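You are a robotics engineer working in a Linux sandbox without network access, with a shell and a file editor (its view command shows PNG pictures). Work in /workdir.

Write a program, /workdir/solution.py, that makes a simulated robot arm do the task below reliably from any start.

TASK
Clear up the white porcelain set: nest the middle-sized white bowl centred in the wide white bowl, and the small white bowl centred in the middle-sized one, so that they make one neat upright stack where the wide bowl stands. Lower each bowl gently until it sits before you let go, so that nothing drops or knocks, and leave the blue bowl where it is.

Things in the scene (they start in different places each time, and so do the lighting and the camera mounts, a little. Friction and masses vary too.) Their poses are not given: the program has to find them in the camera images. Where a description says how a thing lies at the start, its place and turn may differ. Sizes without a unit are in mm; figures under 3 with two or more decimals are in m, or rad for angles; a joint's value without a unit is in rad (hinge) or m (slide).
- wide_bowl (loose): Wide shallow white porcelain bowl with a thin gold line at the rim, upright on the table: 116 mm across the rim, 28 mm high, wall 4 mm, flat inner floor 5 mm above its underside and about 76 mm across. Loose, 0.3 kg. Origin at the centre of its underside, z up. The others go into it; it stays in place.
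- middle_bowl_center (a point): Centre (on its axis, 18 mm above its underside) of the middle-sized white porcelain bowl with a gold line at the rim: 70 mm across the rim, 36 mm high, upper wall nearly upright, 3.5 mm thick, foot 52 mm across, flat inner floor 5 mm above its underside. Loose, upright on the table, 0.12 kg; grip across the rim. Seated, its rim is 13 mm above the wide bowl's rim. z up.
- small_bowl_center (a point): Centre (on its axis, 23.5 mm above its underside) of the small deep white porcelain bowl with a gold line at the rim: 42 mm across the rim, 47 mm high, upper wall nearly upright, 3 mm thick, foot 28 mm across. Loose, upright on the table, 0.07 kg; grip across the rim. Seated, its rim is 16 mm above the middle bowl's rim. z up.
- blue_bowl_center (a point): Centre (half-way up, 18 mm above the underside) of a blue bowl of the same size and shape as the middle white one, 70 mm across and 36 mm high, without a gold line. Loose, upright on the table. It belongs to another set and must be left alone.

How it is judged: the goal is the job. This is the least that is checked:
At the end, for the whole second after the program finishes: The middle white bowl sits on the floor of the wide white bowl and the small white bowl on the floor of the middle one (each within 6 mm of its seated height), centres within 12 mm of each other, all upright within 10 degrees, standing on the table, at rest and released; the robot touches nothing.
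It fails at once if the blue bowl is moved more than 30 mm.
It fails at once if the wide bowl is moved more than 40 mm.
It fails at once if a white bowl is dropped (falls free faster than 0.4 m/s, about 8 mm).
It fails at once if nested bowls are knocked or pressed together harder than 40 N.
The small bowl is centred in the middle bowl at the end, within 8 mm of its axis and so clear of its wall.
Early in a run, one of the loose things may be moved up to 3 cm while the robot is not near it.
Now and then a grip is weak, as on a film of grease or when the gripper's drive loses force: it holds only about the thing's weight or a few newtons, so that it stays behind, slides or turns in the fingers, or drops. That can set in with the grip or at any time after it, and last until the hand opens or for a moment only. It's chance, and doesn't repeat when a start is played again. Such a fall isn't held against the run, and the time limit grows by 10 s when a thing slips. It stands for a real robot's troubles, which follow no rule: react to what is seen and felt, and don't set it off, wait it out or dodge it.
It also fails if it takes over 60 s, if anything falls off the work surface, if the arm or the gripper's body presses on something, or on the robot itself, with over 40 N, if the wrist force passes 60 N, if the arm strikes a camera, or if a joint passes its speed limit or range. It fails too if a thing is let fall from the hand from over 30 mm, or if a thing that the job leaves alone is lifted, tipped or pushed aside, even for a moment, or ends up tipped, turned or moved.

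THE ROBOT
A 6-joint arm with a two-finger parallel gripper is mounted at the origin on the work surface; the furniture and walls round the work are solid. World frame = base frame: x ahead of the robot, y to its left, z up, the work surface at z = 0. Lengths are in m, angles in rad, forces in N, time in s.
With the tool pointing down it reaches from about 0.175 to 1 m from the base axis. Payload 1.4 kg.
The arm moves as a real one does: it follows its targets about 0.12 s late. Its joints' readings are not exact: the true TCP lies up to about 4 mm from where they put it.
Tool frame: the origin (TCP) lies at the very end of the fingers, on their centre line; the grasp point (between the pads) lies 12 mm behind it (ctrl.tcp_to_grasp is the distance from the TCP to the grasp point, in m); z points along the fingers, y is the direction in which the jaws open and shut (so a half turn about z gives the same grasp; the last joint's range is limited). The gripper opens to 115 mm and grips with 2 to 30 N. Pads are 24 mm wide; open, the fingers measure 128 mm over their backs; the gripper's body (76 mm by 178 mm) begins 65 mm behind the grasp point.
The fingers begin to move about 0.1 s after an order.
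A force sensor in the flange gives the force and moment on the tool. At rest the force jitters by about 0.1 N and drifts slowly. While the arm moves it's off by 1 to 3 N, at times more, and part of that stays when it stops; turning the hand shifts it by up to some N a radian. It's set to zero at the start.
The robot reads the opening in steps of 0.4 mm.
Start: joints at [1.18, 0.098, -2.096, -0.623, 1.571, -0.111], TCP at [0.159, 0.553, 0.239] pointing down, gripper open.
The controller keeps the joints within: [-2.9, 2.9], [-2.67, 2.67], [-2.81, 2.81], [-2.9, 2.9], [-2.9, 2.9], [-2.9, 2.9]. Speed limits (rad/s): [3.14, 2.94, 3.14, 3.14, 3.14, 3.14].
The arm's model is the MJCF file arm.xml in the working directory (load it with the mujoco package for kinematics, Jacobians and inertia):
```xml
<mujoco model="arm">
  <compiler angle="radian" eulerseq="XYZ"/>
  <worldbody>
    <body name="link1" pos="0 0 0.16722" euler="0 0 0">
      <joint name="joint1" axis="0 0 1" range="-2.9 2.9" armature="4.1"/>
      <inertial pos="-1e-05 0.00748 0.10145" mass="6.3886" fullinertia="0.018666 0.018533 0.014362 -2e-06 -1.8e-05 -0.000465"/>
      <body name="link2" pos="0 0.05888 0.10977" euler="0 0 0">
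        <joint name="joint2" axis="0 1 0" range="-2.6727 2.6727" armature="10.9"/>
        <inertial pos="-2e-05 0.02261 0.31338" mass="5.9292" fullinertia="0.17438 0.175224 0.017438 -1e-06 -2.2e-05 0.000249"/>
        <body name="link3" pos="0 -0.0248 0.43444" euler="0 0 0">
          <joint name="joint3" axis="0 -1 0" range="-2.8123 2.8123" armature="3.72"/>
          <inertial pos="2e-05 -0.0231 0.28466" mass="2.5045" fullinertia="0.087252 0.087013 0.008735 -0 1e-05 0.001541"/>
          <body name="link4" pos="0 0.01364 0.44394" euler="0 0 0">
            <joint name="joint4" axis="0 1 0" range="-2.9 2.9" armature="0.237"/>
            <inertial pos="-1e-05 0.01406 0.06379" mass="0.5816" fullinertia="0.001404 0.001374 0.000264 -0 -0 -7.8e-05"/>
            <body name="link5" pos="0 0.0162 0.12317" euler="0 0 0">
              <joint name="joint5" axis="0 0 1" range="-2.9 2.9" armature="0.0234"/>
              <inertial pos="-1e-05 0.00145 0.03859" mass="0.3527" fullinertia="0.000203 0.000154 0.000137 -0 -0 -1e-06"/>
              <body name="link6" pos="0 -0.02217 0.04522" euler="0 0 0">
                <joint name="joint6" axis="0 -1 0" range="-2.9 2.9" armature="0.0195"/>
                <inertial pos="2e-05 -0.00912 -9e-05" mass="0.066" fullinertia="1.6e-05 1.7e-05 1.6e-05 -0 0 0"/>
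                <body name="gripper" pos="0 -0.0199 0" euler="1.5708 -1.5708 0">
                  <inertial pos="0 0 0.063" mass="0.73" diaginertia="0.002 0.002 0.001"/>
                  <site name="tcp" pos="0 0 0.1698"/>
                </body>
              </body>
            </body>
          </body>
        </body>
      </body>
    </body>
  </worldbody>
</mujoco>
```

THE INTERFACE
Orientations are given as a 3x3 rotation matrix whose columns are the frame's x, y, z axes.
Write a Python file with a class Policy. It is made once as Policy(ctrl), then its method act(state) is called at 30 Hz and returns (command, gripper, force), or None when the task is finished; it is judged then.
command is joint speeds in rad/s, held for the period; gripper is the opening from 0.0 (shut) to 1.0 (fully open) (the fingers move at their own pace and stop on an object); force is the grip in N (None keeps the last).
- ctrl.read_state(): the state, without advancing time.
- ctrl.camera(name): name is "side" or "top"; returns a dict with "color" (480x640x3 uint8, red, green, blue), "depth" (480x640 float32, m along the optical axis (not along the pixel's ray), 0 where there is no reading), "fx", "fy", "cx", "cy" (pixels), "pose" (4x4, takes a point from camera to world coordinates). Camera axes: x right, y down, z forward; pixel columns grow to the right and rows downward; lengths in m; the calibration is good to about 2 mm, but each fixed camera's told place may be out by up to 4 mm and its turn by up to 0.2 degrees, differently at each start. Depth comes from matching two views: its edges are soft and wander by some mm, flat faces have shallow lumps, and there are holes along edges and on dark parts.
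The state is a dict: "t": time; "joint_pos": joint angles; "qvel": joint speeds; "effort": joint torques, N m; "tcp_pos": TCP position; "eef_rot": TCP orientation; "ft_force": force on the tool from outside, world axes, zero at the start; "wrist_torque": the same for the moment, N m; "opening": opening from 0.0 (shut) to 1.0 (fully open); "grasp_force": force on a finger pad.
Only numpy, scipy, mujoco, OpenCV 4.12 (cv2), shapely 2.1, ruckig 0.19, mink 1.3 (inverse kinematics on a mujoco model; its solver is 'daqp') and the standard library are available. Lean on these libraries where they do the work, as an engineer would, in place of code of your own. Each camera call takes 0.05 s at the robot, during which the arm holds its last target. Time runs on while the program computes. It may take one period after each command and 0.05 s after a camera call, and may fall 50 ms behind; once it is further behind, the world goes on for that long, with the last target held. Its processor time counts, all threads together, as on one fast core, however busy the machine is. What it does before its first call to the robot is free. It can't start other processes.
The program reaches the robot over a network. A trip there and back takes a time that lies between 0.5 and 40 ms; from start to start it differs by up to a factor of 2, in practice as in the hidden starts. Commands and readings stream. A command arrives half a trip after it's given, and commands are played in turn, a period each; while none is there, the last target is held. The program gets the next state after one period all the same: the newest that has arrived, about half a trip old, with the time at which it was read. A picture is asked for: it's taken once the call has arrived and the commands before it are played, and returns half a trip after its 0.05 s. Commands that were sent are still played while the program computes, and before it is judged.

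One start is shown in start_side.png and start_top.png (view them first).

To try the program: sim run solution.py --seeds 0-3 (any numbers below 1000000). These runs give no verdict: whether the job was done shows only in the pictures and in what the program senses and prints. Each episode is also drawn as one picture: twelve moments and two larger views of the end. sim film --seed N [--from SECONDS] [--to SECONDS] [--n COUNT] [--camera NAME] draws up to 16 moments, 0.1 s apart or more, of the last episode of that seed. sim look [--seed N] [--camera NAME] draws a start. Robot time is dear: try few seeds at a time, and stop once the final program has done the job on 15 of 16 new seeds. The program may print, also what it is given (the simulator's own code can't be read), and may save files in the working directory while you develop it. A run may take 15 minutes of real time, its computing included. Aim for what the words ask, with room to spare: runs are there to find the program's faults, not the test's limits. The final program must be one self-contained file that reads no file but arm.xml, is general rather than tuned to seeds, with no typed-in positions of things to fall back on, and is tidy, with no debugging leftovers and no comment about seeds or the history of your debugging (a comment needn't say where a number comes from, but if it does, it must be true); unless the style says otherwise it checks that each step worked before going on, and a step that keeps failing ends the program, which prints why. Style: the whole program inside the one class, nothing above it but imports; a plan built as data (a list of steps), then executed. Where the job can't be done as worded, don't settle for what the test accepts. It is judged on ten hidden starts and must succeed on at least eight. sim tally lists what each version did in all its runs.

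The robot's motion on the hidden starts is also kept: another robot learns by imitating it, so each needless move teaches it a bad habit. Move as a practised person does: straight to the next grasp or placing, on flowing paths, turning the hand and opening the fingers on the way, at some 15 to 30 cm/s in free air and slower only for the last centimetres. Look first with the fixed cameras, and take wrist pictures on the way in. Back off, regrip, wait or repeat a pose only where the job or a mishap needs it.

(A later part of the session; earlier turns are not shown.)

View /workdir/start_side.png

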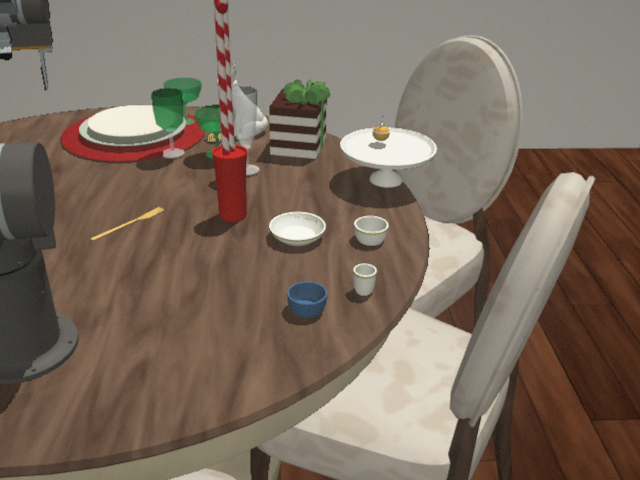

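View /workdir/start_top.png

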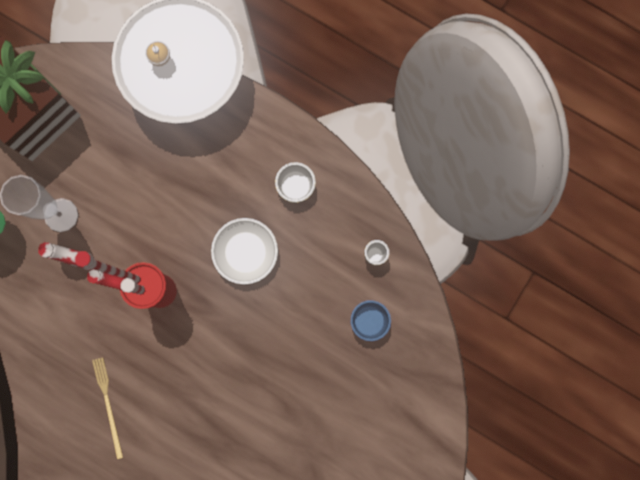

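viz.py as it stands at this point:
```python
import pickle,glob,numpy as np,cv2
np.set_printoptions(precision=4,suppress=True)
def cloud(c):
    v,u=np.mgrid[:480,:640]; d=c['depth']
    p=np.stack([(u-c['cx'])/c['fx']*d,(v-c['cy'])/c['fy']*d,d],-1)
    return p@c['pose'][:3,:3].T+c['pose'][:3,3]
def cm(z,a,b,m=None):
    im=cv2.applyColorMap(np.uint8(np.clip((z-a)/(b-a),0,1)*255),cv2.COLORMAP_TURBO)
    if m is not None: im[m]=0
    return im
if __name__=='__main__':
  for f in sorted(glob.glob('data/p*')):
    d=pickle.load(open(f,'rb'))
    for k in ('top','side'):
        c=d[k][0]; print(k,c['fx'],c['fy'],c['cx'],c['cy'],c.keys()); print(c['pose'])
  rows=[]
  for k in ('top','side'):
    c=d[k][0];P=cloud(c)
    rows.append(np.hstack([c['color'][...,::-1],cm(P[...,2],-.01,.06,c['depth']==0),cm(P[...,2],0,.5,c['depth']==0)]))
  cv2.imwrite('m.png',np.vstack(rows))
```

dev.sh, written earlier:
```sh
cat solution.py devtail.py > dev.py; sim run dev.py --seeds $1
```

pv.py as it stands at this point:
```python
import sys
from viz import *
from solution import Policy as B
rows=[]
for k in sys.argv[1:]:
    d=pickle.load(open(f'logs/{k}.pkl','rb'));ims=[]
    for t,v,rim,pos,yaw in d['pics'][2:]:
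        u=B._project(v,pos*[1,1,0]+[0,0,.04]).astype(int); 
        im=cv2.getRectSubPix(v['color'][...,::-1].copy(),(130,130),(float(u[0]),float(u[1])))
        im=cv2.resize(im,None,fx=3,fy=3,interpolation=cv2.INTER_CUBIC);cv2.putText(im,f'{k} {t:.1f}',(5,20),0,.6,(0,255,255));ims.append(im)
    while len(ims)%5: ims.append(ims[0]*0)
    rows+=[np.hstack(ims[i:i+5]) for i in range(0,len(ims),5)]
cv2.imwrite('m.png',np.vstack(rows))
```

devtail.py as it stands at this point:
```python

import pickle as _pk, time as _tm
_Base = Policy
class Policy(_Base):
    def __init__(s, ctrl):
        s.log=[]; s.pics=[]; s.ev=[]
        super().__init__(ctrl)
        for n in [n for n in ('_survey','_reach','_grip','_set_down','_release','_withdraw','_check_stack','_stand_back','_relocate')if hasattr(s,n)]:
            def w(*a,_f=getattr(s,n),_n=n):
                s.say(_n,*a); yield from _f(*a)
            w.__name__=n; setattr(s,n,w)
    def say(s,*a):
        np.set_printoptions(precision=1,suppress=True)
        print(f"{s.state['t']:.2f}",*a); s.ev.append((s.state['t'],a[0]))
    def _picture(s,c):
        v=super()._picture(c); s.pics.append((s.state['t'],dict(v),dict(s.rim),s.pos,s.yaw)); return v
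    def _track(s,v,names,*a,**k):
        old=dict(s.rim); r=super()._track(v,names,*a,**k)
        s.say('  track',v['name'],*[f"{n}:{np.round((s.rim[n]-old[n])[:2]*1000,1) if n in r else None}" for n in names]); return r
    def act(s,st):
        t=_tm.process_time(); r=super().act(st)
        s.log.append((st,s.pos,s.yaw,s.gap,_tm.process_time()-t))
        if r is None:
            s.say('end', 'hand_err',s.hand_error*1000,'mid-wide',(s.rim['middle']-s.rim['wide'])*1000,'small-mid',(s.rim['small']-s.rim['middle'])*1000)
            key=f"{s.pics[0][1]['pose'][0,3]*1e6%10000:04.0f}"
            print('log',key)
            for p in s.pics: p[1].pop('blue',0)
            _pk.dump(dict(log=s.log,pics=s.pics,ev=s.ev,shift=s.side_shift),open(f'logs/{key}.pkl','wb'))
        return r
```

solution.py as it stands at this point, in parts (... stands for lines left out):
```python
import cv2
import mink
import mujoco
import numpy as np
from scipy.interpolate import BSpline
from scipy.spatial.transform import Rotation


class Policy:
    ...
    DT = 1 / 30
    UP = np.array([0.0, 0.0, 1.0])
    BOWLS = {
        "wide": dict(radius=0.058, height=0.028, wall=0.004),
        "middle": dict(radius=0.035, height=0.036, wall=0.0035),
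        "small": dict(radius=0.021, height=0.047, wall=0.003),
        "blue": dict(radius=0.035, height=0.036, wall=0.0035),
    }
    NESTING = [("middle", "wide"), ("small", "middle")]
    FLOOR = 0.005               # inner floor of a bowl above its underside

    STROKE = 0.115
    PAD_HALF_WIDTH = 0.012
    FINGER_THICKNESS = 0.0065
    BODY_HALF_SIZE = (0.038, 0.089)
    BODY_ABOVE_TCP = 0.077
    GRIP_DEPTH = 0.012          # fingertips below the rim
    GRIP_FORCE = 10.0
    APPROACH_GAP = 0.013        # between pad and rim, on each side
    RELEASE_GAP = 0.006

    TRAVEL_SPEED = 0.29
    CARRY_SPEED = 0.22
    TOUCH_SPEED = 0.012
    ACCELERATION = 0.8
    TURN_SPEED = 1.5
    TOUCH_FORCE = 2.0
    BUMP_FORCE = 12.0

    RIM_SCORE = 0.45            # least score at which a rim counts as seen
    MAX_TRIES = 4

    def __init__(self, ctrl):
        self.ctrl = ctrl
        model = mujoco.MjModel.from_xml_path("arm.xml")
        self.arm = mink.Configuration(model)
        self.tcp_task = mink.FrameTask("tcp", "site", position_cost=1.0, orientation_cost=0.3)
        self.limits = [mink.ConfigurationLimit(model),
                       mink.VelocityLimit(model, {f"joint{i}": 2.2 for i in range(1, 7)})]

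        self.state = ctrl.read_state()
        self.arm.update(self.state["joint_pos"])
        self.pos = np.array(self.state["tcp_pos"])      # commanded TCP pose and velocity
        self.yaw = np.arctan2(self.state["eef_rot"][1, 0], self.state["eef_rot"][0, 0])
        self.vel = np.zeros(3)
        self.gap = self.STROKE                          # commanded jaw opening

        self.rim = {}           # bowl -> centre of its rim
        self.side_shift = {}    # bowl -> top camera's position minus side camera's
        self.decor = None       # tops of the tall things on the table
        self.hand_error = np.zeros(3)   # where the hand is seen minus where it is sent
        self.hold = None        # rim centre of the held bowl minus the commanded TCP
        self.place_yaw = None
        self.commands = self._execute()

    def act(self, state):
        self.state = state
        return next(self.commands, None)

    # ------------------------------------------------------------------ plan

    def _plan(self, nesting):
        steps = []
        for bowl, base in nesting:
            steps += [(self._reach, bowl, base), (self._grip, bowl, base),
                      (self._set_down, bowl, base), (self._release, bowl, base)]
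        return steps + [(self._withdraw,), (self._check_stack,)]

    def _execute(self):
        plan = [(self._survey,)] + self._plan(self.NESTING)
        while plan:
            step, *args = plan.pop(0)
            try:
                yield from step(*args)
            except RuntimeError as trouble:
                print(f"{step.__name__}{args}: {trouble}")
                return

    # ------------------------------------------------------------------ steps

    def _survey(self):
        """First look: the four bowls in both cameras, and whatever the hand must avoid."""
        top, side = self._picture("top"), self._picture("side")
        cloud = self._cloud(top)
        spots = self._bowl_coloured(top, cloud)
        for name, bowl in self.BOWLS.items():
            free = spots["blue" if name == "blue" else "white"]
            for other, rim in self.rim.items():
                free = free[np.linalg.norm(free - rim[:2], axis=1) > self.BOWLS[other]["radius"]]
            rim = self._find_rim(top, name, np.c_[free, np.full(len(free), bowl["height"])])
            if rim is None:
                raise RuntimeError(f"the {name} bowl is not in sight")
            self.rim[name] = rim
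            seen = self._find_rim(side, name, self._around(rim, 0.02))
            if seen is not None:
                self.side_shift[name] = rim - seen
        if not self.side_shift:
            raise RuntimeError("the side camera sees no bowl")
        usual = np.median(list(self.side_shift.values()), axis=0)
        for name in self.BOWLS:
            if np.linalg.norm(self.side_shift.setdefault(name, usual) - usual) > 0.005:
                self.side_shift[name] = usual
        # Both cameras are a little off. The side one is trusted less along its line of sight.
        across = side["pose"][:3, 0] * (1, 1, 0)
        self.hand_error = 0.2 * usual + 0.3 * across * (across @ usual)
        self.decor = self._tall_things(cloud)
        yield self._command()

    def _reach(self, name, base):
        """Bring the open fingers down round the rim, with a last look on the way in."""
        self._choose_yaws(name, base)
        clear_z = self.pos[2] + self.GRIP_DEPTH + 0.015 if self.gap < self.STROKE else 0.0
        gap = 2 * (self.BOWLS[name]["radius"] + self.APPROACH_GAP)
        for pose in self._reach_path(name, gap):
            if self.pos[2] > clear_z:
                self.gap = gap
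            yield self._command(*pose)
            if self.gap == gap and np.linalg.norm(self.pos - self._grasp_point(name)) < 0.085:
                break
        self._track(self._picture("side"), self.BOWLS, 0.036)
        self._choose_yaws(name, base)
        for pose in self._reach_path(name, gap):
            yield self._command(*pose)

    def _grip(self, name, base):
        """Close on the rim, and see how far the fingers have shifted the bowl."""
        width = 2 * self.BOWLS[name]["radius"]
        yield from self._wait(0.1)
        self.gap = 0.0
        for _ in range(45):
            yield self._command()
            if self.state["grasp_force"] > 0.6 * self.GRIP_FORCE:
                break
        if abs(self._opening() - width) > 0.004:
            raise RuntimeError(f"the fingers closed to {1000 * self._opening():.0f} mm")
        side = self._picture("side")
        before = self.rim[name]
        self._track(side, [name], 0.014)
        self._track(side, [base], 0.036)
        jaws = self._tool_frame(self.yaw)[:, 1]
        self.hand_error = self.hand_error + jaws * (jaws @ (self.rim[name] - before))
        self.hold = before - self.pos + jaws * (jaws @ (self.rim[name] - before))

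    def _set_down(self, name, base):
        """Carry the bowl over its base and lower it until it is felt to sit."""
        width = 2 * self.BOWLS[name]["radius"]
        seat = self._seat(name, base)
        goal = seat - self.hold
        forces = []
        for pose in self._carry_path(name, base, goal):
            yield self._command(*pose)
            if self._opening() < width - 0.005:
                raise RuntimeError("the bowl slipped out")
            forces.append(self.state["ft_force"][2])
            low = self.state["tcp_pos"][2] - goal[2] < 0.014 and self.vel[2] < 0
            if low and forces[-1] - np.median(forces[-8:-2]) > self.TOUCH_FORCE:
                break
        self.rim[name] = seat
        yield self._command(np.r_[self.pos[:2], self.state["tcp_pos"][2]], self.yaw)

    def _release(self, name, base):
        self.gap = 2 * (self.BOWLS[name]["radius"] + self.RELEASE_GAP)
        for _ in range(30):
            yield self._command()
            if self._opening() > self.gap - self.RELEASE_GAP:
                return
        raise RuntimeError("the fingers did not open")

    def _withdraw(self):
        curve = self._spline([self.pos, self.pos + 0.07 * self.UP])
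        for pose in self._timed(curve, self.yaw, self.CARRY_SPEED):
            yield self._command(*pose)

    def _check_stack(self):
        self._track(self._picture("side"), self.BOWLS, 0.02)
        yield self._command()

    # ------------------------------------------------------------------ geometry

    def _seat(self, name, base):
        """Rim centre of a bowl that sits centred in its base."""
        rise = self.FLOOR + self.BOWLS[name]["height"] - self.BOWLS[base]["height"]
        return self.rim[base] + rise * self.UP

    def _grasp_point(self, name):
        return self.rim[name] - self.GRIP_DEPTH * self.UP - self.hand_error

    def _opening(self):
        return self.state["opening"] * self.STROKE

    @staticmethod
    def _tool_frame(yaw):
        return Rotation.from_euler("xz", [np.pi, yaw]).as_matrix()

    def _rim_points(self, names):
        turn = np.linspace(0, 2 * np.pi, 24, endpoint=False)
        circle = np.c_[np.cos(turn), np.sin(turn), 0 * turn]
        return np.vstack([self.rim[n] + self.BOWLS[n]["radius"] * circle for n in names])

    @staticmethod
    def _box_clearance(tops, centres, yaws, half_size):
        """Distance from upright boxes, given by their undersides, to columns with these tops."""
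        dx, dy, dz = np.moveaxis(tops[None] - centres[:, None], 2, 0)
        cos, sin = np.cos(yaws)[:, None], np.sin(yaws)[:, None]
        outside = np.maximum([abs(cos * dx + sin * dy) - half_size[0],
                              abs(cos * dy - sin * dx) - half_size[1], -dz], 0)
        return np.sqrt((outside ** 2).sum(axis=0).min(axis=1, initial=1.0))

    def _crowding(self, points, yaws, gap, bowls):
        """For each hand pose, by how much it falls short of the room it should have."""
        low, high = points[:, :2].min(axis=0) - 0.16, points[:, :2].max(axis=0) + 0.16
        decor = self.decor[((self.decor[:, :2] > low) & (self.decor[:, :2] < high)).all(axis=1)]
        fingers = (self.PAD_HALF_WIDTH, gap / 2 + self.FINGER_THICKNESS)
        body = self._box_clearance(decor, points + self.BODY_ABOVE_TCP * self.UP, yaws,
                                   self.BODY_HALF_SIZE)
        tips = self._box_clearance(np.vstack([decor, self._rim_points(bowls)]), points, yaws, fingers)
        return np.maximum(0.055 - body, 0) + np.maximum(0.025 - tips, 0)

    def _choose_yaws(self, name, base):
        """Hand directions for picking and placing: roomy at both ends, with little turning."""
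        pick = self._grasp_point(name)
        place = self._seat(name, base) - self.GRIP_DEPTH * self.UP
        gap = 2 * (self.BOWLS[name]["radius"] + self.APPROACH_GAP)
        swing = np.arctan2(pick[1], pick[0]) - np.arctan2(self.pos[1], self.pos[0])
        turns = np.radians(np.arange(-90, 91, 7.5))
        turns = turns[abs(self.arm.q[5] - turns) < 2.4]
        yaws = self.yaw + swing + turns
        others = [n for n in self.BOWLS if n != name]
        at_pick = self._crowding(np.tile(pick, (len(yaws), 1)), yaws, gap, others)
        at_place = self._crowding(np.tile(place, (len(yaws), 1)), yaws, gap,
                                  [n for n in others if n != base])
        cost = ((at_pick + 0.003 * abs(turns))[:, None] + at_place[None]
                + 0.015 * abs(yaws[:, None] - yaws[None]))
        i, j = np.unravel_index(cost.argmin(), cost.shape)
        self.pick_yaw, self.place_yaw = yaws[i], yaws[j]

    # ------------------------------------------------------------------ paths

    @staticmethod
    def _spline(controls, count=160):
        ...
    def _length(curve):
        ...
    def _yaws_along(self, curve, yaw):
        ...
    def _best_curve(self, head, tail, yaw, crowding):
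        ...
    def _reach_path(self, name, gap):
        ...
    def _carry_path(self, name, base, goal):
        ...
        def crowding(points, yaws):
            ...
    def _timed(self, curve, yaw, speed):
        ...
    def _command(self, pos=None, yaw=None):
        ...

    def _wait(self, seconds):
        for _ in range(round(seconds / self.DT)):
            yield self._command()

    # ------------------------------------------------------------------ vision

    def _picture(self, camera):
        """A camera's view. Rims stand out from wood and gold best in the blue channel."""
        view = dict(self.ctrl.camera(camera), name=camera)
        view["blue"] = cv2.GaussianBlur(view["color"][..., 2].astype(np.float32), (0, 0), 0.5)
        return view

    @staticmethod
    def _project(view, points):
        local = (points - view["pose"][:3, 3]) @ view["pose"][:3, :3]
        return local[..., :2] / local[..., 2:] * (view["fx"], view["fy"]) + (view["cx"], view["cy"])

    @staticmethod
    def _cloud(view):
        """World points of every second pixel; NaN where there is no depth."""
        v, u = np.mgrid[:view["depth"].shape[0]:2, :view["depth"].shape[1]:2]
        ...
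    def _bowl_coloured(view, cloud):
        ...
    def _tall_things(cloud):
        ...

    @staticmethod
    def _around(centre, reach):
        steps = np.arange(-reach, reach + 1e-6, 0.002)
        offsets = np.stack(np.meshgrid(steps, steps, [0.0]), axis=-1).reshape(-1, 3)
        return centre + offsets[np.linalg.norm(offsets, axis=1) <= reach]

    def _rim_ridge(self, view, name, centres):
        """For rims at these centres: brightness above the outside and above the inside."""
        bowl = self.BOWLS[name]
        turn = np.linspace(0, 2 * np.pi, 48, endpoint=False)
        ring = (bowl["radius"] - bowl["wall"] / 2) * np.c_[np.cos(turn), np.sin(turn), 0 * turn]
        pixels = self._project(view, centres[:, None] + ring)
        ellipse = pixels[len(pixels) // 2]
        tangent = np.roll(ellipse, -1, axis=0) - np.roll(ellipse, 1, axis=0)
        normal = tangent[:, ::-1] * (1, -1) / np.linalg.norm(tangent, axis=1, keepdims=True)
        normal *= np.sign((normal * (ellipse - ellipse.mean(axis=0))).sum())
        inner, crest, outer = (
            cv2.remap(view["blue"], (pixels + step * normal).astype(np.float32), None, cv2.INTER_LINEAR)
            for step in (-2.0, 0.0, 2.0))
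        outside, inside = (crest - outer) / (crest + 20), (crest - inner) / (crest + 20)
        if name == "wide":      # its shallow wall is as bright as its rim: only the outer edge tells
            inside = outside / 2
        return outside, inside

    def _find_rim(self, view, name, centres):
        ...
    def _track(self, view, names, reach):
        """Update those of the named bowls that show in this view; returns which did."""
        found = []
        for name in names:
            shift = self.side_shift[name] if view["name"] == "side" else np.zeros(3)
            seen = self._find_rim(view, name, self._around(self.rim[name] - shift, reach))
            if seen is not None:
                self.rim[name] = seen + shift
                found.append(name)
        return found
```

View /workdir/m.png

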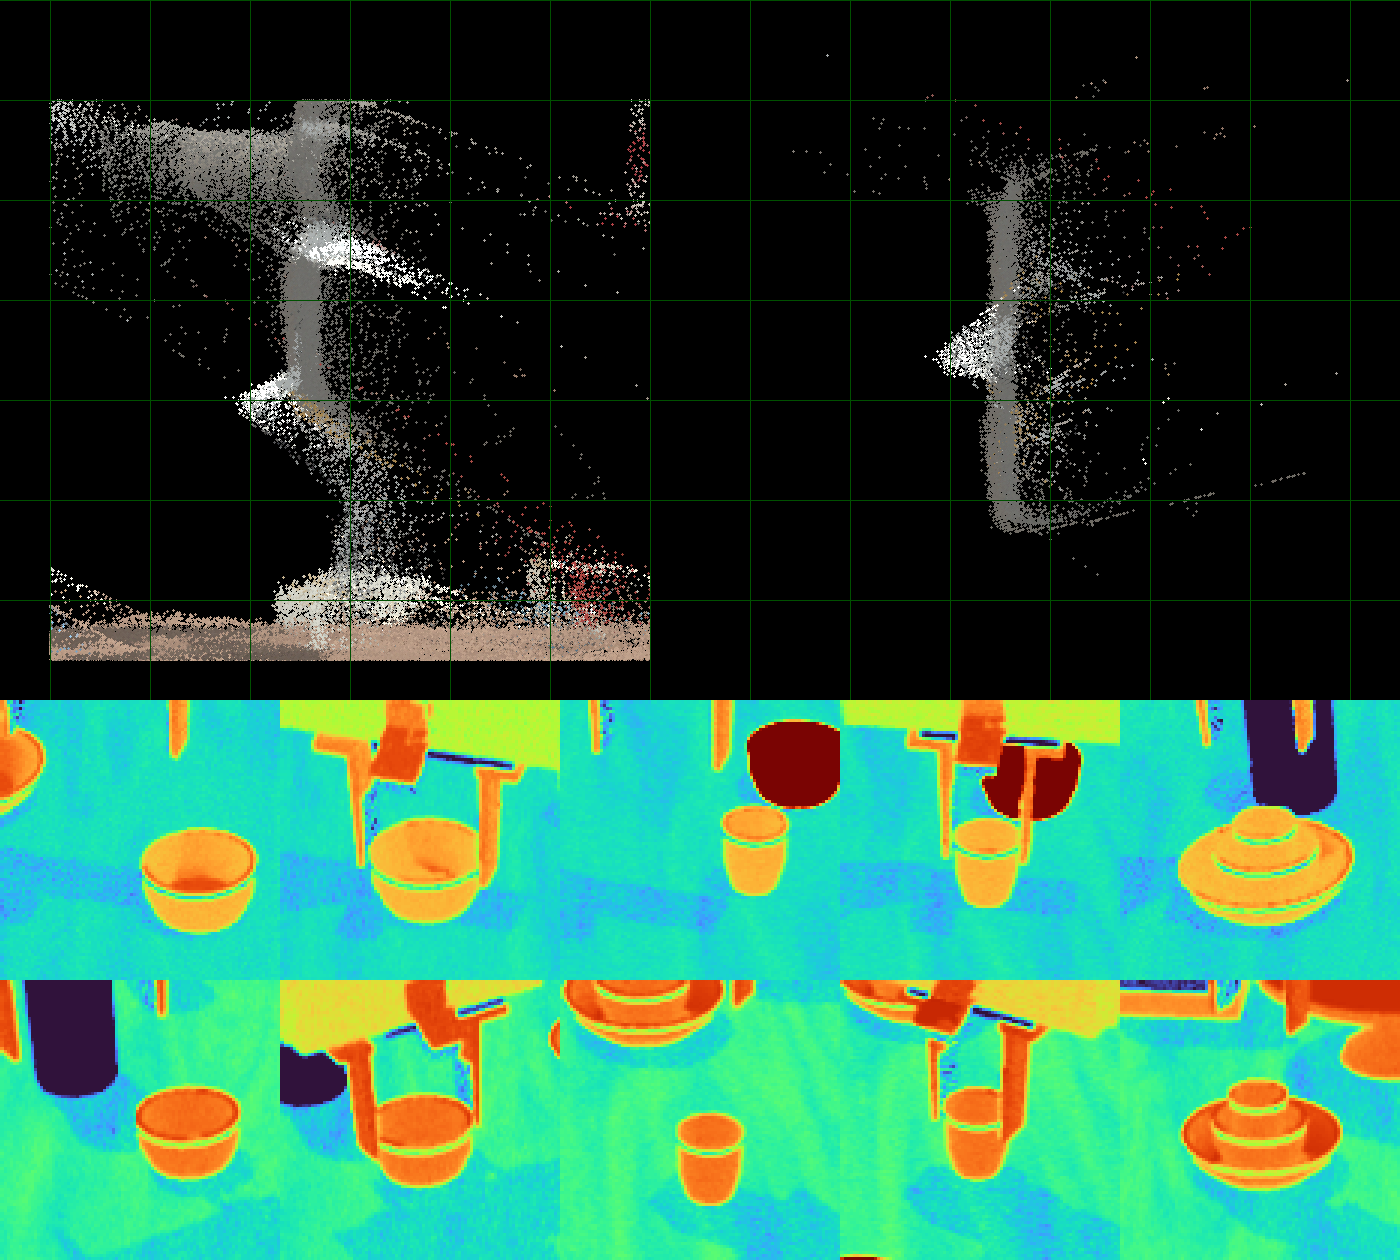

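```bash
cd /workdir; python - <<'E'
s=open('solution.py').read()
a=s.index('    def _picture(');b=s.index('    @staticmethod\n    def _project')
s=s[:a]+'''    def _picture(self, camera):
        """A camera's view, with maps of whiteness and blueness. Shadows hardly change these."""
        view = dict(self.ctrl.camera(camera), name=camera)
        color = view["color"].astype(np.float32)
        tone = color[..., 2] / (color[..., 0] + 20)
        view["white"] = np.maximum(np.minimum(tone, 2 - tone), 0.4)
        view["blue"] = np.clip(tone, 0.9, 1.3)
        return view

'''+s[b:]
a=s.index('    def _rim_ridge(')
s=s[:a]+'''    def _rim_fit(self, view, name, centres):
        """How well a rim at each centre fits the picture, from 0 to 1.

        Where the outer wall faces the camera the gold line must show, and elsewhere the outline.
        """
        turn = np.linspace(0, 2 * np.pi, 40, endpoint=False)
        radial = np.c_[np.cos(turn), np.sin(turn), 0 * turn]
        middle = centres.mean(axis=0)
        sight = view["pose"][:3, 3] - middle
        facing = radial @ sight / np.linalg.norm(sight) > 0.3
        ring = self.BOWLS[name]["radius"] * radial - np.outer(facing, self.GOLD_BELOW_RIM * self.UP)
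        tangent = (self._project(view, middle + ring + 0.001 * np.cross(self.UP, radial))
                   - self._project(view, middle + ring))
        normal = tangent[:, ::-1] * (-1, 1) / np.linalg.norm(tangent, axis=1, keepdims=True)
        normal *= np.where(facing, 1.8, 1.2)[:, None]
        pixels = self._project(view, centres[:, None] + ring).astype(np.float32)
        image = view["blue" if name == "blue" else "white"]
        inner, line, outer = (cv2.remap(image, pixels + step * normal.astype(np.float32), None,
                                        cv2.INTER_LINEAR) for step in (-1, 0, 1))
        contrast = np.where(facing, (inner + outer) / 2 - line - abs(inner - outer) / 4, inner - outer)
        if name == "blue":
            contrast = contrast[:, ~facing]
        return np.tanh(np.maximum(contrast, 0) / 0.2).mean(axis=1)

    def _find_rim(self, view, name, centres):
        """The rim centre near the best of these guesses, or None if no rim shows there."""
        if not len(centres):
            return None
        for scale in (0.4, 0.1, 0.0):
            fit = self._rim_fit(view, name, centres)
            centre = centres[fit.argmax()]
            centres = centre + scale * self._around(np.zeros(3), 0.008)
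        self.last_score = fit.max()
        return centre if fit.max() > self.RIM_FIT else None

    def _side_shift(self, point):
        """Top camera's position minus the side camera's, from the bowls first seen near there."""
        places, shifts = np.moveaxis(np.array(self.shifts), 1, 0)
        weights = 1 / (((places - point)[:, :2] ** 2).sum(axis=1) + 0.03 ** 2)
        return weights @ shifts / weights.sum()

    def _track(self, view, names, reach):
        """Update those of the named bowls that show in this view; returns which did."""
        found = []
        for name in names:
            shift = self._side_shift(self.rim[name]) if view["name"] == "side" else np.zeros(3)
            seen = self._find_rim(view, name, self._around(self.rim[name] - shift, reach))
            if seen is not None:
                self.rim[name] = seen + shift
                found.append(name)
        return found
'''
s=s.replace('''    RIM_SCORE = 0.45            # least score at which a rim counts as seen''','''    RIM_FIT = 0.25              # least fit at which a rim counts as seen''')
s=s.replace('''    FLOOR = 0.005 ''','''    GOLD_BELOW_RIM = 0.003
    FLOOR = 0.005 ''')
s=s.replace('''                self.side_shift[name] = rim - seen
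        if not self.side_shift:
            raise RuntimeError("the side camera sees no bowl")
        usual = np.median(list(self.side_shift.values()), axis=0)
        for name in self.BOWLS:
            if np.linalg.norm(self.side_shift.setdefault(name, usual) - usual) > 0.005:
                self.side_shift[name] = usual
''','''                self.shifts.append((rim, rim - seen))
        if not self.shifts:
            raise RuntimeError("the side camera sees no bowl")
        usual = self._side_shift(self.rim["middle"])
''')
s=s.replace('''            if seen is not None:
                self.shifts''','''            if seen is not None and name != "blue":
                self.shifts''')
s=s.replace("self.side_shift = {}    # bowl -> top camera's position minus side camera's","self.shifts = []        # (place, top camera's position minus side camera's)")
open('solution.py','w').write(s)
E
sed -i 's/s.side_shift/s.shifts/; s/for p in s.pics: p\[1\].pop(.blue.,0)/for p in s.pics: p[1].pop("blue",0); p[1].pop("white",0)/' devtail.py
cat > off3.py <<'E'
from viz import *
import sys
from solution import Policy
np.set_printoptions(precision=1,suppress=True)
class C:
    def __init__(s,st,v): s.st=st;s.v=list(v)
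    def read_state(s): return s.st
    def camera(s,k): return s.v.pop(0)
class P(Policy):
    def _find_rim(s,v,n,c):
        r=super()._find_rim(v,n,c); s.sc.append(round(float(s.last_score),2)); return r
for g in (.002,.003,.004):
  P.GOLD_BELOW_RIM=g; print('gold',g)
  for f in sorted(glob.glob('data/p*')):
    d=pickle.load(open(f,'rb'));p=P(C(d['st'],[d['top'][0],d['side'][0]]));p.sc=[];next(p._survey());print(p.sc,*[b[:2]*1000 for a,b in p.shifts])
P.GOLD_BELOW_RIM=.003
for k in sys.argv[1:]:
    d=pickle.load(open(f'logs/{k}.pkl','rb'));p=P(C(d['log'][0][0],[x[1] for x in d['pics']]));p.sc=[];next(p._survey());print(k,p.sc)
    for t,v,rim,pos,yaw in d['pics'][2:]:
        p.rim=dict(rim);p.sc=[];r=p._track(p._picture(v['name']),p.BOWLS,.036);print(f'{t:.1f}',p.sc,*[(p.rim[n]-rim[n])[:2]*1000 for n in rim])
E
python off3.py 3073 7592
```

```text
gold 0.002
[0.83, 0.7, 0.81, 0.77, 0.78, 0.76, 0.94, 0.96] [ 0.6 -7.6] [ 1.6 -5.4] [ 1.6 -5.4]
[0.82, 0.7, 0.81, 0.77, 0.78, 0.76, 0.94, 0.96] [-3.8 11. ] [-2.6 11.2] [-2.2 11.4]
[0.82, 0.71, 0.78, 0.78, 0.78, 0.71, 0.94, 0.96] [1.8 3.2] [2.  2.8] [2.6 3.4]
[0.86, 0.72, 0.83, 0.8, 0.83, 0.77, 0.95, 0.94] [-0.2  5.4] [-0.8  6. ] [-0.6  5.6]
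gold 0.003
[0.83, 0.73, 0.81, 0.82, 0.78, 0.81, 0.94, 0.96] [ 0.2 -8.6] [ 1.2 -6.2] [ 1.  -6.2]
[0.82, 0.71, 0.81, 0.8, 0.78, 0.78, 0.94, 0.96] [-4.4  9.8] [-3.2 10.4] [-2.8 10.8]
[0.82, 0.71, 0.78, 0.8, 0.78, 0.75, 0.94, 0.96] [1.2 2.2] [1.4 2. ] [2.  2.4]
[0.86, 0.72, 0.83, 0.84, 0.83, 0.81, 0.95, 0.94] [-0.8  4. ] [-1.2  5.4] [-1.2  4.8]
gold 0.004
[0.83, 0.75, 0.81, 0.84, 0.78, 0.83, 0.94, 0.96] [ -0.2 -10.2] [ 0.6 -7.2] [ 0.4 -7. ]
[0.82, 0.71, 0.81, 0.81, 0.78, 0.79, 0.94, 0.96] [-4.8  9. ] [-3.8  9.2] [-3.4  9.6]
[0.82, 0.7, 0.78, 0.8, 0.78, 0.76, 0.94, 0.96] [0.6 1.4] [0.8 0.8] [1.4 1.2]
[0.86, 0.73, 0.83, 0.85, 0.83, 0.82, 0.95, 0.94] [-1.8  2.8] [-1.8  4.6] [-1.8  4.2]
3073 [0.82, 0.71, 0.81, 0.8, 0.78, 0.78, 0.94, 0.96]
2.8 [0.71, 0.79, 0.79, 0.96] [-0.2 -0.2] [ 0.  -0.2] [0.  0.2] [-1.  -1.4]
4.0 [0.51, 0.67, 0.6, 0.96] [-0.4 -0.8] [ 0.  -0.2] [ 0.4 -0.6] [-1.  -1.4]
7.7 [0.72, 0.57, 0.79, 0.96] [ 0.  -0.2] [0.8 0.2] [-0.2  0.2] [-1.2 -1.2]
9.0 [0.71, 0.57, 0.66, 0.38] [-0.2 -0.2] [-1.4 -0.2] [-0.2 -0.2] [-23. -25.]
12.5 [0.59, 0.35, 0.71, 0.96] [-0.2 -0.2] [ 6. 10.] [-0.8 -0.6] [-1.  -1.4]
7592 [0.83, 0.73, 0.81, 0.82, 0.78, 0.81, 0.94, 0.96]
2.6 [0.74, 0.82, 0.83, 0.96] [ 0.  -0.2] [0. 0.] [ 9.8 26.6] [-0.4 -2.6]
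3.8 [0.73, 0.61, 0.83, 0.96] [ 0.  -0.2] [2.2 0.2] [ 0.6 -1. ] [-0.4 -2.6]
7.3 [0.69, 0.5, 0.8, 0.96] [ 0.8 -0.4] [-1.6 -0.2] [ 0.4 -1.2] [-1.4 -3.8]
8.6 [0.22, 0.18, 0.58, 0.96] [0. 0.] [0. 0.] [-0.8  2.4] [-0.4 -4.4]
11.8 [0.63, 0.38, 0.78, 0.96] [0.2 0.2] [-1.6 -3. ] [0.8 1.8] [ 0.2 -3.4]
```

```bash
cd /workdir; python - <<'E'
s=open('solution.py').read()
a=s.index('    # ------------------------------------------------------------------ plan');b=s.index('    # ------------------------------------------------------------------ geometry')
s=s[:a]+'''    # ------------------------------------------------------------------ plan

    def _plan(self):
        """The steps that lead from the scene as last seen to the finished stack."""
        steps = []
        for name, base in self.NESTING:
            if name != self.held and self._is_nested(name, base):
                continue
            if name != self.held:
                steps += [(self._reach, name, base), (self._grip, name, base)]
            steps += [(self._set_down, name, base), (self._release, name)]
        return steps + [(self._rise,), (self._check_stack,)]

    def _execute(self):
        plan = [(self._survey,)]
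        troubles = 0
        while plan:
            step, *args = plan.pop(0)
            try:
                yield from step(*args)
            except RuntimeError as trouble:
                print(f"{step.__name__[1:]}: {trouble}")
                troubles += 1
                if troubles > self.MAX_TROUBLES:
                    print("giving up: too many steps have failed")
                    return
                plan = [(self._survey,)] if self.decor is None else [(self._rise,), (self._look_again,)]
                continue
            if step in (self._survey, self._look_again):
                plan = self._plan()

    # ------------------------------------------------------------------ steps

    def _survey(self):
        """First look: the four bowls in both cameras, and whatever the hand must avoid."""
        top, side = self._picture("top"), self._picture("side")
        cloud = self._cloud(top)
        self.shifts = []
        for name in self.BOWLS:
            rim, fit = self._find_rim(top, name, self._likely_centres(top, cloud, name))
            if fit < self.CLEAR_FIT:
                raise RuntimeError(f"the {name} bowl is not in sight")
            self.rim[name] = rim
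            seen, fit = self._find_rim(side, name, self._around(rim, 0.02))
            if fit > self.CLEAR_FIT and name != "blue":
                self.shifts.append((rim, rim - seen))
        if not self.shifts:
            raise RuntimeError("the side camera sees no bowl")
        # Both cameras are a little off. The side one is trusted less along its line of sight.
        shift = self._side_shift(self.rim["middle"])
        across = side["pose"][:3, 0] * (1, 1, 0)
        self.hand_error = 0.2 * shift + 0.3 * across * (across @ shift)
        self.side_camera = side["pose"][:3, 3]
        self.decor = self._tall_things(cloud)
        yield self._command()

    def _reach(self, name, base):
        """Bring the open fingers down round the rim, with a last look on the way in."""
        gap = 2 * (self.BOWLS[name]["radius"] + self.APPROACH_GAP)
        self._choose_yaws(name, base)
        for pose in self._reach_path(name, gap):
            if self.pos[2] > max(rim[2] for rim in self.rim.values()) + 0.015:
                self.gap = gap
            yield self._command(*pose)
            self._check_no_bump()
            if self.vel[2] < 0 and np.linalg.norm(self.pos - self._grasp_point(name)) < 0.07:
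                break
        before = dict(self.rim)
        self._look(self.BOWLS, needed=name)
        if base == "middle" and not self._is_nested("middle", "wide"):
            raise RuntimeError("the middle bowl is not centred in the wide one")
        if any(np.linalg.norm(self.rim[n] - before[n]) > 0.008 for n in before):
            self._choose_yaws(name, base)
        for pose in self._reach_path(name, gap):
            yield self._command(*pose)
            self._check_no_bump()

    def _grip(self, name, base):
        """Close on the rim, and see how far the fingers have shifted the bowl."""
        yield self._command()
        self.gap = 0.0
        for _ in range(24):
            yield self._command()
            if self.state["grasp_force"] > 0.6 * self.GRIP_FORCE:
                break
        self._check_grip(name)
        if self.state["grasp_force"] < 0.6 * self.GRIP_FORCE:
            raise RuntimeError(f"the grip on the {name} bowl is weak")
        before = self.rim[name]
        self._look([name, base], needed=base)
        jaws = self._tool_frame(self.yaw)[:, 1]
        self.hand_error = self.hand_error + jaws * (jaws @ (self.rim[name] - before))
        self.held = name

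    def _set_down(self, name, base):
        """Carry the bowl over its base and lower it until it is felt to sit."""
        seat = self._seat(name, base)
        goal = seat - self.GRIP_DEPTH * self.UP - self.hand_error
        for pose in self._carry_path(name, base, goal):
            yield self._command(*pose)
            self._check_grip(name)
            self.rim[name] = self.state["tcp_pos"] + seat - goal
            if self.vel[2] < 0 and self.state["tcp_pos"][2] - goal[2] < self.GRIP_DEPTH:
                if self._push()[2] > self.TOUCH_FORCE:
                    break
            else:
                self._check_no_bump()
        self.rim[name] = seat
        yield self._command(np.r_[self.pos[:2], self.state["tcp_pos"][2] + 0.0003], self.yaw)

    def _release(self, name):
        self.held = None
        self.gap = 2 * (self.BOWLS[name]["radius"] + self.RELEASE_GAP)
        for _ in range(30):
            yield self._command()
            if self._opening() > self.gap - self.RELEASE_GAP:
                return
        raise RuntimeError("the fingers did not open")

    def _rise(self):
        """Go straight up, clear of the bowls. A bowl that is not properly held stays behind."""
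        if self.held is None and self.gap == 0.0:
            self.gap = self._opening() + 2 * self.RELEASE_GAP
            yield from self._wait(0.25)
        top = np.r_[self.pos[:2], max(self.HOVER_HEIGHT, self.pos[2] + 0.01)]
        curve = self._spline([self.pos, self.pos + 0.1 * self.vel * (1, 1, 0) + 0.002 * self.UP, top])
        for pose in self._timed(curve, self.yaw, self.CARRY_SPEED):
            yield self._command(*pose)

    def _check_stack(self):
        stack = ["wide", "middle", "small"]
        unseen = set(stack) - set(self._track(self._picture("side"), stack, 0.008))
        if unseen:
            raise RuntimeError(f"not seen in place: {', '.join(unseen)}")
        for name, base in self.NESTING:
            if not self._is_nested(name, base):
                raise RuntimeError(f"the {name} bowl is not centred in the {base} one")
        yield self._command()

    def _look_again(self):
        """After a mishap, find out where the bowls are now."""
        yield from self._wait(0.2)
        side = self._picture("side")
        self._picture("top")
        for name in self.BOWLS:
            if name == self.held:
                continue
            self.rim[name] = np.r_[self.rim[name][:2], self.BOWLS[name]["height"]]
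            if not self._track(side, [name], 0.07):
                raise RuntimeError(f"the {name} bowl is not in sight")
            for bowl, base in self.NESTING:
                if bowl == name and np.linalg.norm((self.rim[name] - self.rim[base])[:2]) < 0.03:
                    self.rim[name][2] = self._seat(name, base)[2]
                    self._track(side, [name], 0.03)

    # ------------------------------------------------------------------ checks

    def _is_nested(self, name, base):
        return np.linalg.norm(self.rim[name] - self._seat(name, base)) < self.CENTRING[name]

    def _check_grip(self, name):
        if abs(self._opening() - 2 * self.BOWLS[name]["radius"]) > 0.005:
            self.held = None
            raise RuntimeError(f"the {name} bowl is not in the fingers")

    def _push(self):
        """The force that has come on lately, which leaves out the sensor's drift."""
        return self.forces[-1] - np.median(self.forces, axis=0)

    def _check_no_bump(self):
        if np.linalg.norm(self._push()) > self.BUMP_FORCE:
            self.pos, self.vel = np.array(self.state["tcp_pos"]), np.zeros(3)
            raise RuntimeError("the hand met something")

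'''+s[b:]
s=s.replace('''        self.state = state
        return''','''        self.state = state
        self.forces.append(np.array(state["ft_force"]))
        return''')
s=s.replace('import cv2\n','from collections import deque\n\nimport cv2\n')
s=s.replace('''        self.hold = None        # rim centre of the held bowl minus the commanded TCP
        self.place_yaw = None
''','''        self.side_camera = None
        self.held = None
        self.pick_yaw = self.place_yaw = None
        self.forces = deque(maxlen=11)
''')
s=s.replace('''    RIM_FIT = 0.25              # least fit at which a rim counts as seen
    MAX_TRIES = 4''','''    CLEAR_FIT = 0.5             # a rim that fits so well is believed anywhere
    PARTIAL_FIT = 0.25          # ... and one that fits so well, close to where it is expected
    CENTRING = {"middle": 0.008, "small": 0.006}
    HOVER_HEIGHT = 0.11
    MAX_TROUBLES = 5''')
s=s.replace('TOUCH_FORCE = 2.0','TOUCH_FORCE = 3.2').replace('BUMP_FORCE = 12.0','BUMP_FORCE = 8.0').replace('GOLD_BELOW_RIM = 0.003','GOLD_BELOW_RIM = 0.0037').replace('RELEASE_GAP = 0.006','RELEASE_GAP = 0.005')
s=s.replace('''    BODY_ABOVE_TCP''','''    BRACKET_HALF_SIZE = (0.065, 0.02)
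    BODY_ABOVE_TCP''')
s=s.replace('''        body = self._box_clearance(decor, points + self.BODY_ABOVE_TCP * self.UP, yaws,
                                   self.BODY_HALF_SIZE)
''','''        body = np.minimum(*(self._box_clearance(decor, points + self.BODY_ABOVE_TCP * self.UP, yaws, size)
                            for size in (self.BODY_HALF_SIZE, self.BRACKET_HALF_SIZE)))
''')
s=s.replace('''        cost = ((at_pick + 0.003 * abs(turns))[:, None]''','''        sight = pick - self.side_camera
        hiding = np.sin(yaws - np.arctan2(sight[1], sight[0])) ** 4     # a finger before the rim
        cost = ((at_pick + 0.004 * abs(turns) + 0.008 * hiding)[:, None]''')
a=s.index('    @staticmethod\n    def _bowl_coloured');b=s.index('    @staticmethod\n    def _tall_things')
s=s[:a]+'''    def _likely_centres(self, view, cloud, name):
        """Rim centres over every spot, low on the table, that has the bowl's colour."""
        red, _, blue = np.moveaxis(view["color"][::2, ::2].astype(float), 2, 0)
        warmth = (red - blue) / (red + blue + 1)
        coloured = warmth < -0.1 if name == "blue" else abs(warmth) < 0.1
        spots = cloud[coloured & (cloud[..., 2] > -0.015) & (cloud[..., 2] < 0.06)]
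        spots[:, 2] = self.BOWLS[name]["height"]
        return spots

'''+s[b:]
s=s.replace('''"""The rim centre near the best of these guesses, or None if no rim shows there."""
        if not len(centres):
            return None''','''"""The rim centre near the best of these guesses, and how well it fits."""
        if not len(centres):
            return None, 0.0''')
s=s.replace('''        self.last_score = fit.max()
        return centre if fit.max() > self.RIM_FIT else None''','''        return centre, fit.max()''')
a=s.index('    def _track(')
s=s[:a]+'''    def _track(self, view, names, reach):
        """Update those of the named bowls that show in this view; returns which did."""
        found = []
        for name in names:
            shift = self._side_shift(self.rim[name]) if view["name"] == "side" else np.zeros(3)
            for radius, needed in ((reach, self.CLEAR_FIT), (0.004, self.PARTIAL_FIT)):
                seen, fit = self._find_rim(view, name, self._around(self.rim[name] - shift, radius))
                if fit > needed:
                    self.rim[name] = seen + shift
                    found.append(name)
                    break
        return found

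    def _look(self, names, needed):
        """Follow bowls that have moved; ask the top camera too if the needed one is hidden."""
        if needed not in self._track(self._picture("side"), names, 0.036):
            self._track(self._picture("top"), [needed], 0.036)
'''
open('solution.py','w').write(s)
d=open('devtail.py').read()
d=d.replace("'_withdraw','_check_stack','_stand_back','_relocate'","'_rise','_check_stack','_stand_back','_look_again'")
d=d.replace("""s.say(_n,*a); yield from _f(*a)""","""if _n=='_release': s.say('  touch dz',round(1000*(s.state['tcp_pos'][2]-(s.rim[a[0]][2]-s.GRIP_DEPTH)),1),'F',s._push())
                if _n not in('_release','_grip','_check_stack'): s.say(_n,*a)
                yield from _f(*a)""")
d=d.replace("""old=dict(s.rim); r=""","""old=dict(s.rim); s.fits={}; r=""").replace("""if n in r else None}" """,'''if n in r else None}/{s.fits[n]:.2f}" ''')
d=d.replace("    def act(","""    fits={}
    def _find_rim(s,v,n,*a):
        r=super()._find_rim(v,n,*a); s.fits[n]=r[1]; return r
    def act(""")
open('devtail.py','w').write(d)
E
sh dev.sh 3-10
```

```text
seed 3: ran (12.72 s, 0.05 s of it while the program computed)
  peaks (forces smoothed over 0.04 s; joint_speed as a share of its limit): {'wrist_N': 4.02, 'joint_speed': 0.46}
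  printed:
    0.00 _survey
    0.20 _reach middle wide
    3.00   track side wide:[0.2 0.2]/0.64 middle:[ 0.6 -0.2]/0.75 small:[ 0.2 -0.2]/0.76 blue:[-0.4 -1. ]/0.96
    4.13   track side middle:[ 2.2 -5.2]/0.54 wide:None/0.22
    4.13   track top wide:[-0.2 -0.2]/0.82
    4.13 _set_down middle wide
    6.22   touch dz 1.4 F [-1.3  0.   6. ]
    6.42 _reach small middle
    7.42   track side wide:[0.4 1. ]/0.69 middle:[-1.   0.4]/0.60 small:[-0.2  0. ]/0.70 blue:[-0.2 -0.6]/0.95
    8.52   track side small:[-1.8  1.2]/0.62 middle:[0. 0.]/0.60
    8.52 _set_down small middle
    10.52   touch dz 0.8 F [-1.3  0.2  6.2]
    10.72 _rise
    11.32   track side wide:[ 0.2 -0.6]/0.55 middle:[0.  0.2]/0.36 small:[-0.2 -1.8]/0.67
    11.42 end hand_err [ 0.5 -3.8  0. ] mid-wide [-1.6  0.2 13. ] small-mid [-0.2 -2.  16. ]
    log 3075
seed 4: ran (13.06 s, 0.07 s of it while the program computed)
  peaks (forces smoothed over 0.04 s; joint_speed as a share of its limit): {'wrist_N': 6.28, 'joint_speed': 0.26}
  printed:
    0.00 _survey
    0.23 _reach middle wide
    3.03   track side wide:[0.  0.2]/0.66 middle:[ 0.2 -0.2]/0.81 small:[0. 0.]/0.83 blue:[-0.4 -0.2]/0.95
    4.17   track side middle:[-0.2  0.2]/0.62 wide:None/0.05
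    4.17   track top wide:[ 0.  -0.2]/0.86
    4.17 _set_down middle wide
    6.53   touch dz 1.3 F [-1.1  0.1  6.8]
    6.72 _reach small middle
    7.72   track side wide:[ 0.4 -0.2]/0.73 middle:[ 1.2 -0.6]/0.62 small:[ 0.  -0.2]/0.79 blue:[0. 0.]/0.95
    8.82   track side small:[-0.2 -0.2]/0.55 middle:[-0.2  0.4]/0.47
    8.82 _set_down small middle
    10.85   touch dz 0.7 F [-1.3  0.5  6.2]
    11.05 _rise
    11.65   track side wide:[0.6 0.2]/0.61 middle:[ 0.2 -0.2]/0.40 small:[ 1.6 -1.2]/0.70
    11.75 end hand_err [-1.4  1.8 -0. ] mid-wide [ 0.2 -0.4 13. ] small-mid [ 1.4 -1.  16. ]
    log 4853
seed 5: ran (13.43 s, 0.1 s of it while the program computed)
  peaks (forces smoothed over 0.04 s; joint_speed as a share of its limit): {'wrist_N': 6.65, 'joint_speed': 0.26}
  printed:
    0.00 _survey
    0.25 _reach middle wide
    3.05   track side wide:[0. 0.]/0.74 middle:[ 18.8 -14. ]/0.84 small:[0.  0.2]/0.85 blue:[-0.2 -1.8]/0.96
    4.18   track side middle:[-0.4  1. ]/0.64 wide:None/0.22
    4.18   track top wide:[0. 0.]/0.88
    4.18 _set_down middle wide
    6.24   touch dz 1.3 F [-2.2  0.2  7.2]
    6.44 _reach small middle
    7.81   track side wide:[0.4 0. ]/0.77 middle:[ 0.6 -0.6]/0.65 small:[-0.2 -0.4]/0.77 blue:[-0.6 -0.8]/0.96
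    8.94   track side small:[ 0.6 -0.2]/0.68 middle:[0. 0.]/0.64
    8.94 _set_down small middle
    11.23   touch dz 1.3 F [-1.3 -0.2  6.1]
    11.43 _rise
    12.03   track side wide:[-0.4  0. ]/0.64 middle:[ 0.  -0.6]/0.48 small:[ 0.  -0.4]/0.76
    12.12 end hand_err [ 0.1 -0.1 -0. ] mid-wide [ 0.6 -1.2 13. ] small-mid [ 0.   0.2 16. ]
    log 8644
seed 6: ran (13.8 s, 0.08 s of it while the program computed)
  peaks (forces smoothed over 0.04 s; joint_speed as a share of its limit): {'wrist_N': 5.07, 'joint_speed': 0.26}
  printed:
    0.00 _survey
    0.23 _reach middle wide
    3.23   track side wide:[ 1.4 -0.6]/0.55 middle:[ 0.  -0.2]/0.83 small:[ 0.  -0.2]/0.84 blue:[-0.6 -0.6]/0.96
    4.39   track side middle:[ 1.  -1.8]/0.61 wide:[-1.4  1.2]/0.35
    4.39 _set_down middle wide
    6.83   touch dz 1.2 F [-0.5  0.   6. ]
    7.03 _reach small middle
    8.22   track side wide:[ 1.  -0.8]/0.66 middle:[0.8 0. ]/0.66 small:[0. 0.]/0.81 blue:[ 0.  -0.2]/0.96
    9.36   track side small:[0.2 0. ]/0.66 middle:[ 1.6 -0.4]/0.42
    9.36 _set_down small middle
    11.59   touch dz 2.0 F [-1.1 -0.5  6.2]
    11.79 _rise
    12.39   track side wide:[-0.8  0.4]/0.61 middle:[-1.6  0.4]/0.43 small:[ 0.4 -0.2]/0.76
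    12.49 end hand_err [ 0.1 -2.9  0. ] mid-wide [ 0.6  0.4 13. ] small-mid [ 2.  -0.6 16. ]
    log 7309
seed 7: ran (15.23 s, 0.12 s of it while the program computed)
  peaks (forces smoothed over 0.04 s; joint_speed as a share of its limit): {'wrist_N': 10.26, 'joint_speed': 0.28}
  printed:
    0.00 _survey
    0.28 _reach middle wide
    2.88   track side wide:[0. 0.]/0.77 middle:[0.2 0. ]/0.83 small:[22.6  7.6]/0.80 blue:[-0.4 -0.4]/0.96
    4.04   track side middle:[-0.2  0.2]/0.57 wide:[ 0.2 -0.4]/0.73
    4.04 _set_down middle wide
    6.58   touch dz 0.5 F [-2.1 -0.4 10.2]
    6.78 _reach small middle
    8.61   track side wide:[-0.2  0.4]/0.78 middle:[0.2 1. ]/0.68 small:[0. 0.]/0.78 blue:[-0.2 -0.8]/0.96
    9.77   track side small:[ 0.2 -0.2]/0.44 middle:[0. 0.]/0.68
    9.77 _set_down small middle
    12.99   touch dz -0.2 F [-1.8 -0.3  7.3]
    13.19 _rise
    13.82   track side wide:[0.4 0.2]/0.64 middle:[0. 0.]/0.43 small:[0.6 0.6]/0.83
    13.93 end hand_err [ 2.  -0.9  0. ] mid-wide [ 0.   0.4 13. ] small-mid [ 0.6  0.6 16. ]
    log 4896
seed 8: ran (16.58 s, 0.07 s of it while the program computed)
  peaks (forces smoothed over 0.04 s; joint_speed as a share of its limit): {'wrist_N': 5.33, 'joint_speed': 0.31}
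  printed:
    0.00 _survey
    0.22 _reach middle wide
    3.28   track side wide:[ 0.6 -0.4]/0.52 middle:[16.4  4.6]/0.82 small:[0. 0.]/0.79 blue:[ 0.  -0.2]/0.95
    4.42   track side middle:[ 1.8 -3.8]/0.51 wide:[0. 0.]/0.36
    4.42 _set_down middle wide
    set_down: the middle bowl is not in the fingers
    4.82 _rise
    5.62 _look_again
    5.82   track side wide:[-0.8  0.6]/0.72
    5.82   track side middle:[-1.4  2.4]/0.72
    5.82   track side small:[0. 0.]/0.77
    5.82   track side blue:[-0.2 -1.4]/0.87
    5.82 _reach middle wide
    6.23   track side wide:[0. 0.]/0.72 middle:[ 0.  -0.2]/0.74 small:[0. 0.]/0.77 blue:[0.  0.2]/0.87
    7.33   track side middle:[0.4 0. ]/0.50 wide:[ 1.  -0.8]/0.36
    7.33 _set_down middle wide
    9.42   touch dz 1.1 F [-1.5 -0.   4.9]
    9.62 _reach small middle
    10.88   track side wide:[-1.   1.2]/0.74 middle:[1.2 0.2]/0.66 small:[0.  0.2]/0.74 blue:[-0.2  0.6]/0.95
    12.01   track side small:[-0.6  0.8]/0.49 middle:[0. 0.]/0.65
    12.01 _set_down small middle
    14.38   touch dz 2.2 F [-0.6  0.1  5.6]
    14.57 _rise
    15.18   track side wide:[0. 0.]/0.59 middle:[-0.4  0.2]/0.39 small:[ 0.  -1.2]/0.63
    15.28 end hand_err [-0.1 -1.1  0. ] mid-wide [ 1.8 -0.8 13. ] small-mid [ 0.4 -1.4 16. ]
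    log 7560
seed 9: ran (12.73 s, 0.07 s of it while the program computed)
  peaks (forces smoothed over 0.04 s; joint_speed as a share of its limit): {'wrist_N': 5.85, 'joint_speed': 0.34}
  printed:
    0.00 _survey
    0.23 _reach middle wide
    2.90   track side wide:[-0.2  0. ]/0.75 middle:[-13.  20.]/0.83 small:[0.  0.2]/0.80 blue:[-0.6 -1.4]/0.95
    4.12   track side middle:[-1.4  1.6]/0.57 wide:[0. 0.]/0.62
    4.12 _set_down middle wide
    6.09   touch dz 1.7 F [-1.4  0.5  7.6]
    6.29 _reach small middle
    7.33   track side wide:[0. 0.]/0.75 middle:[ 0.  -1.2]/0.58 small:[-0.2  0. ]/0.77 blue:[0. 0.]/0.96
    8.46   track side small:[ 2.2 -1. ]/0.61 middle:[0. 0.]/0.58
    8.46 _set_down small middle
    10.53   touch dz 1.3 F [-2.2  0.3  7.3]
    10.72 _rise
    11.32   track side wide:[0. 0.]/0.65 middle:[0. 0.]/0.32 small:[-0.8 -1.6]/0.64
    11.43 end hand_err [5.3 0.  0. ] mid-wide [ 0.  -1.2 13. ] small-mid [-0.8 -1.6 16. ]
    log 4979
seed 10: ran (16.24 s)
  peaks (forces smoothed over 0.04 s; joint_speed as a share of its limit): {'wrist_N': 9.78, 'joint_speed': 0.31}
  printed:
    0.00 _survey
    0.15 _reach middle wide
    3.18   track side wide:[0. 0.]/0.67 middle:[0. 0.]/0.77 small:[-13.4  10. ]/0.80 blue:[-0.6 -1.6]/0.81
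    4.35   track side middle:[-0.6  1.2]/0.52 wide:[-0.2  0.2]/0.68
    4.35 _set_down middle wide
    6.44   touch dz 0.7 F [-2.3  0.5 10.1]
    6.64 _reach small middle
    7.74   track side wide:[0.2 0. ]/0.69 middle:[0.8 1.2]/0.53 small:[-0.4  0. ]/0.79 blue:[ 0.  -0.2]/0.86
    8.87   track side small:[-0.2  1.2]/0.52 middle:[ 0.  -0.4]/0.54
    8.87 _set_down small middle
    set_down: the small bowl is not in the fingers
    9.26 _rise
    9.99 _look_again
    10.19   track side wide:[0.2 0.2]/0.71
    10.19   track side middle:[3.6 7.4]/0.52
    10.19   track side middle:[-3.8 -7. ]/0.53
    10.19   track side small:[-0.2  1.4]/0.78
    10.19   track side blue:[-0.2  0. ]/0.87
    10.19 _reach small middle
    10.68   track side wide:[0. 0.]/0.70 middle:[0. 0.]/0.53 small:[0.  0.2]/0.78 blue:[0. 0.]/0.86
    11.78   track side small:[ 0.4 -0.2]/0.55 middle:[ 0.2 -0.4]/0.55
    11.78 _set_down small middle
    14.01   touch dz -0.0 F [-2.   0.3  8.4]
    14.21 _rise
    14.84   track side wide:[-0.2 -0.2]/0.61 middle:[0. 0.]/0.39 small:[ 0.8 -0.6]/0.70
    14.93 end hand_err [ 0.3  0.7 -0. ] mid-wide [ 0.6  0.8 13. ] small-mid [ 0.8 -0.6 16. ]
    log 1104
seed 3 drawn, picture: /workdir/pics/film_14_3.png
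seed 4 drawn, picture: /workdir/pics/film_14_4.png
seed 5 drawn, picture: /workdir/pics/film_14_5.png
seed 6 drawn, picture: /workdir/pics/film_14_6.png
seed 7 drawn, picture: /workdir/pics/film_14_7.png
seed 8 drawn, picture: /workdir/pics/film_14_8.png
seed 9 drawn, picture: /workdir/pics/film_14_9.png
seed 10 drawn, picture: /workdir/pics/film_14_10.png
8 run
```

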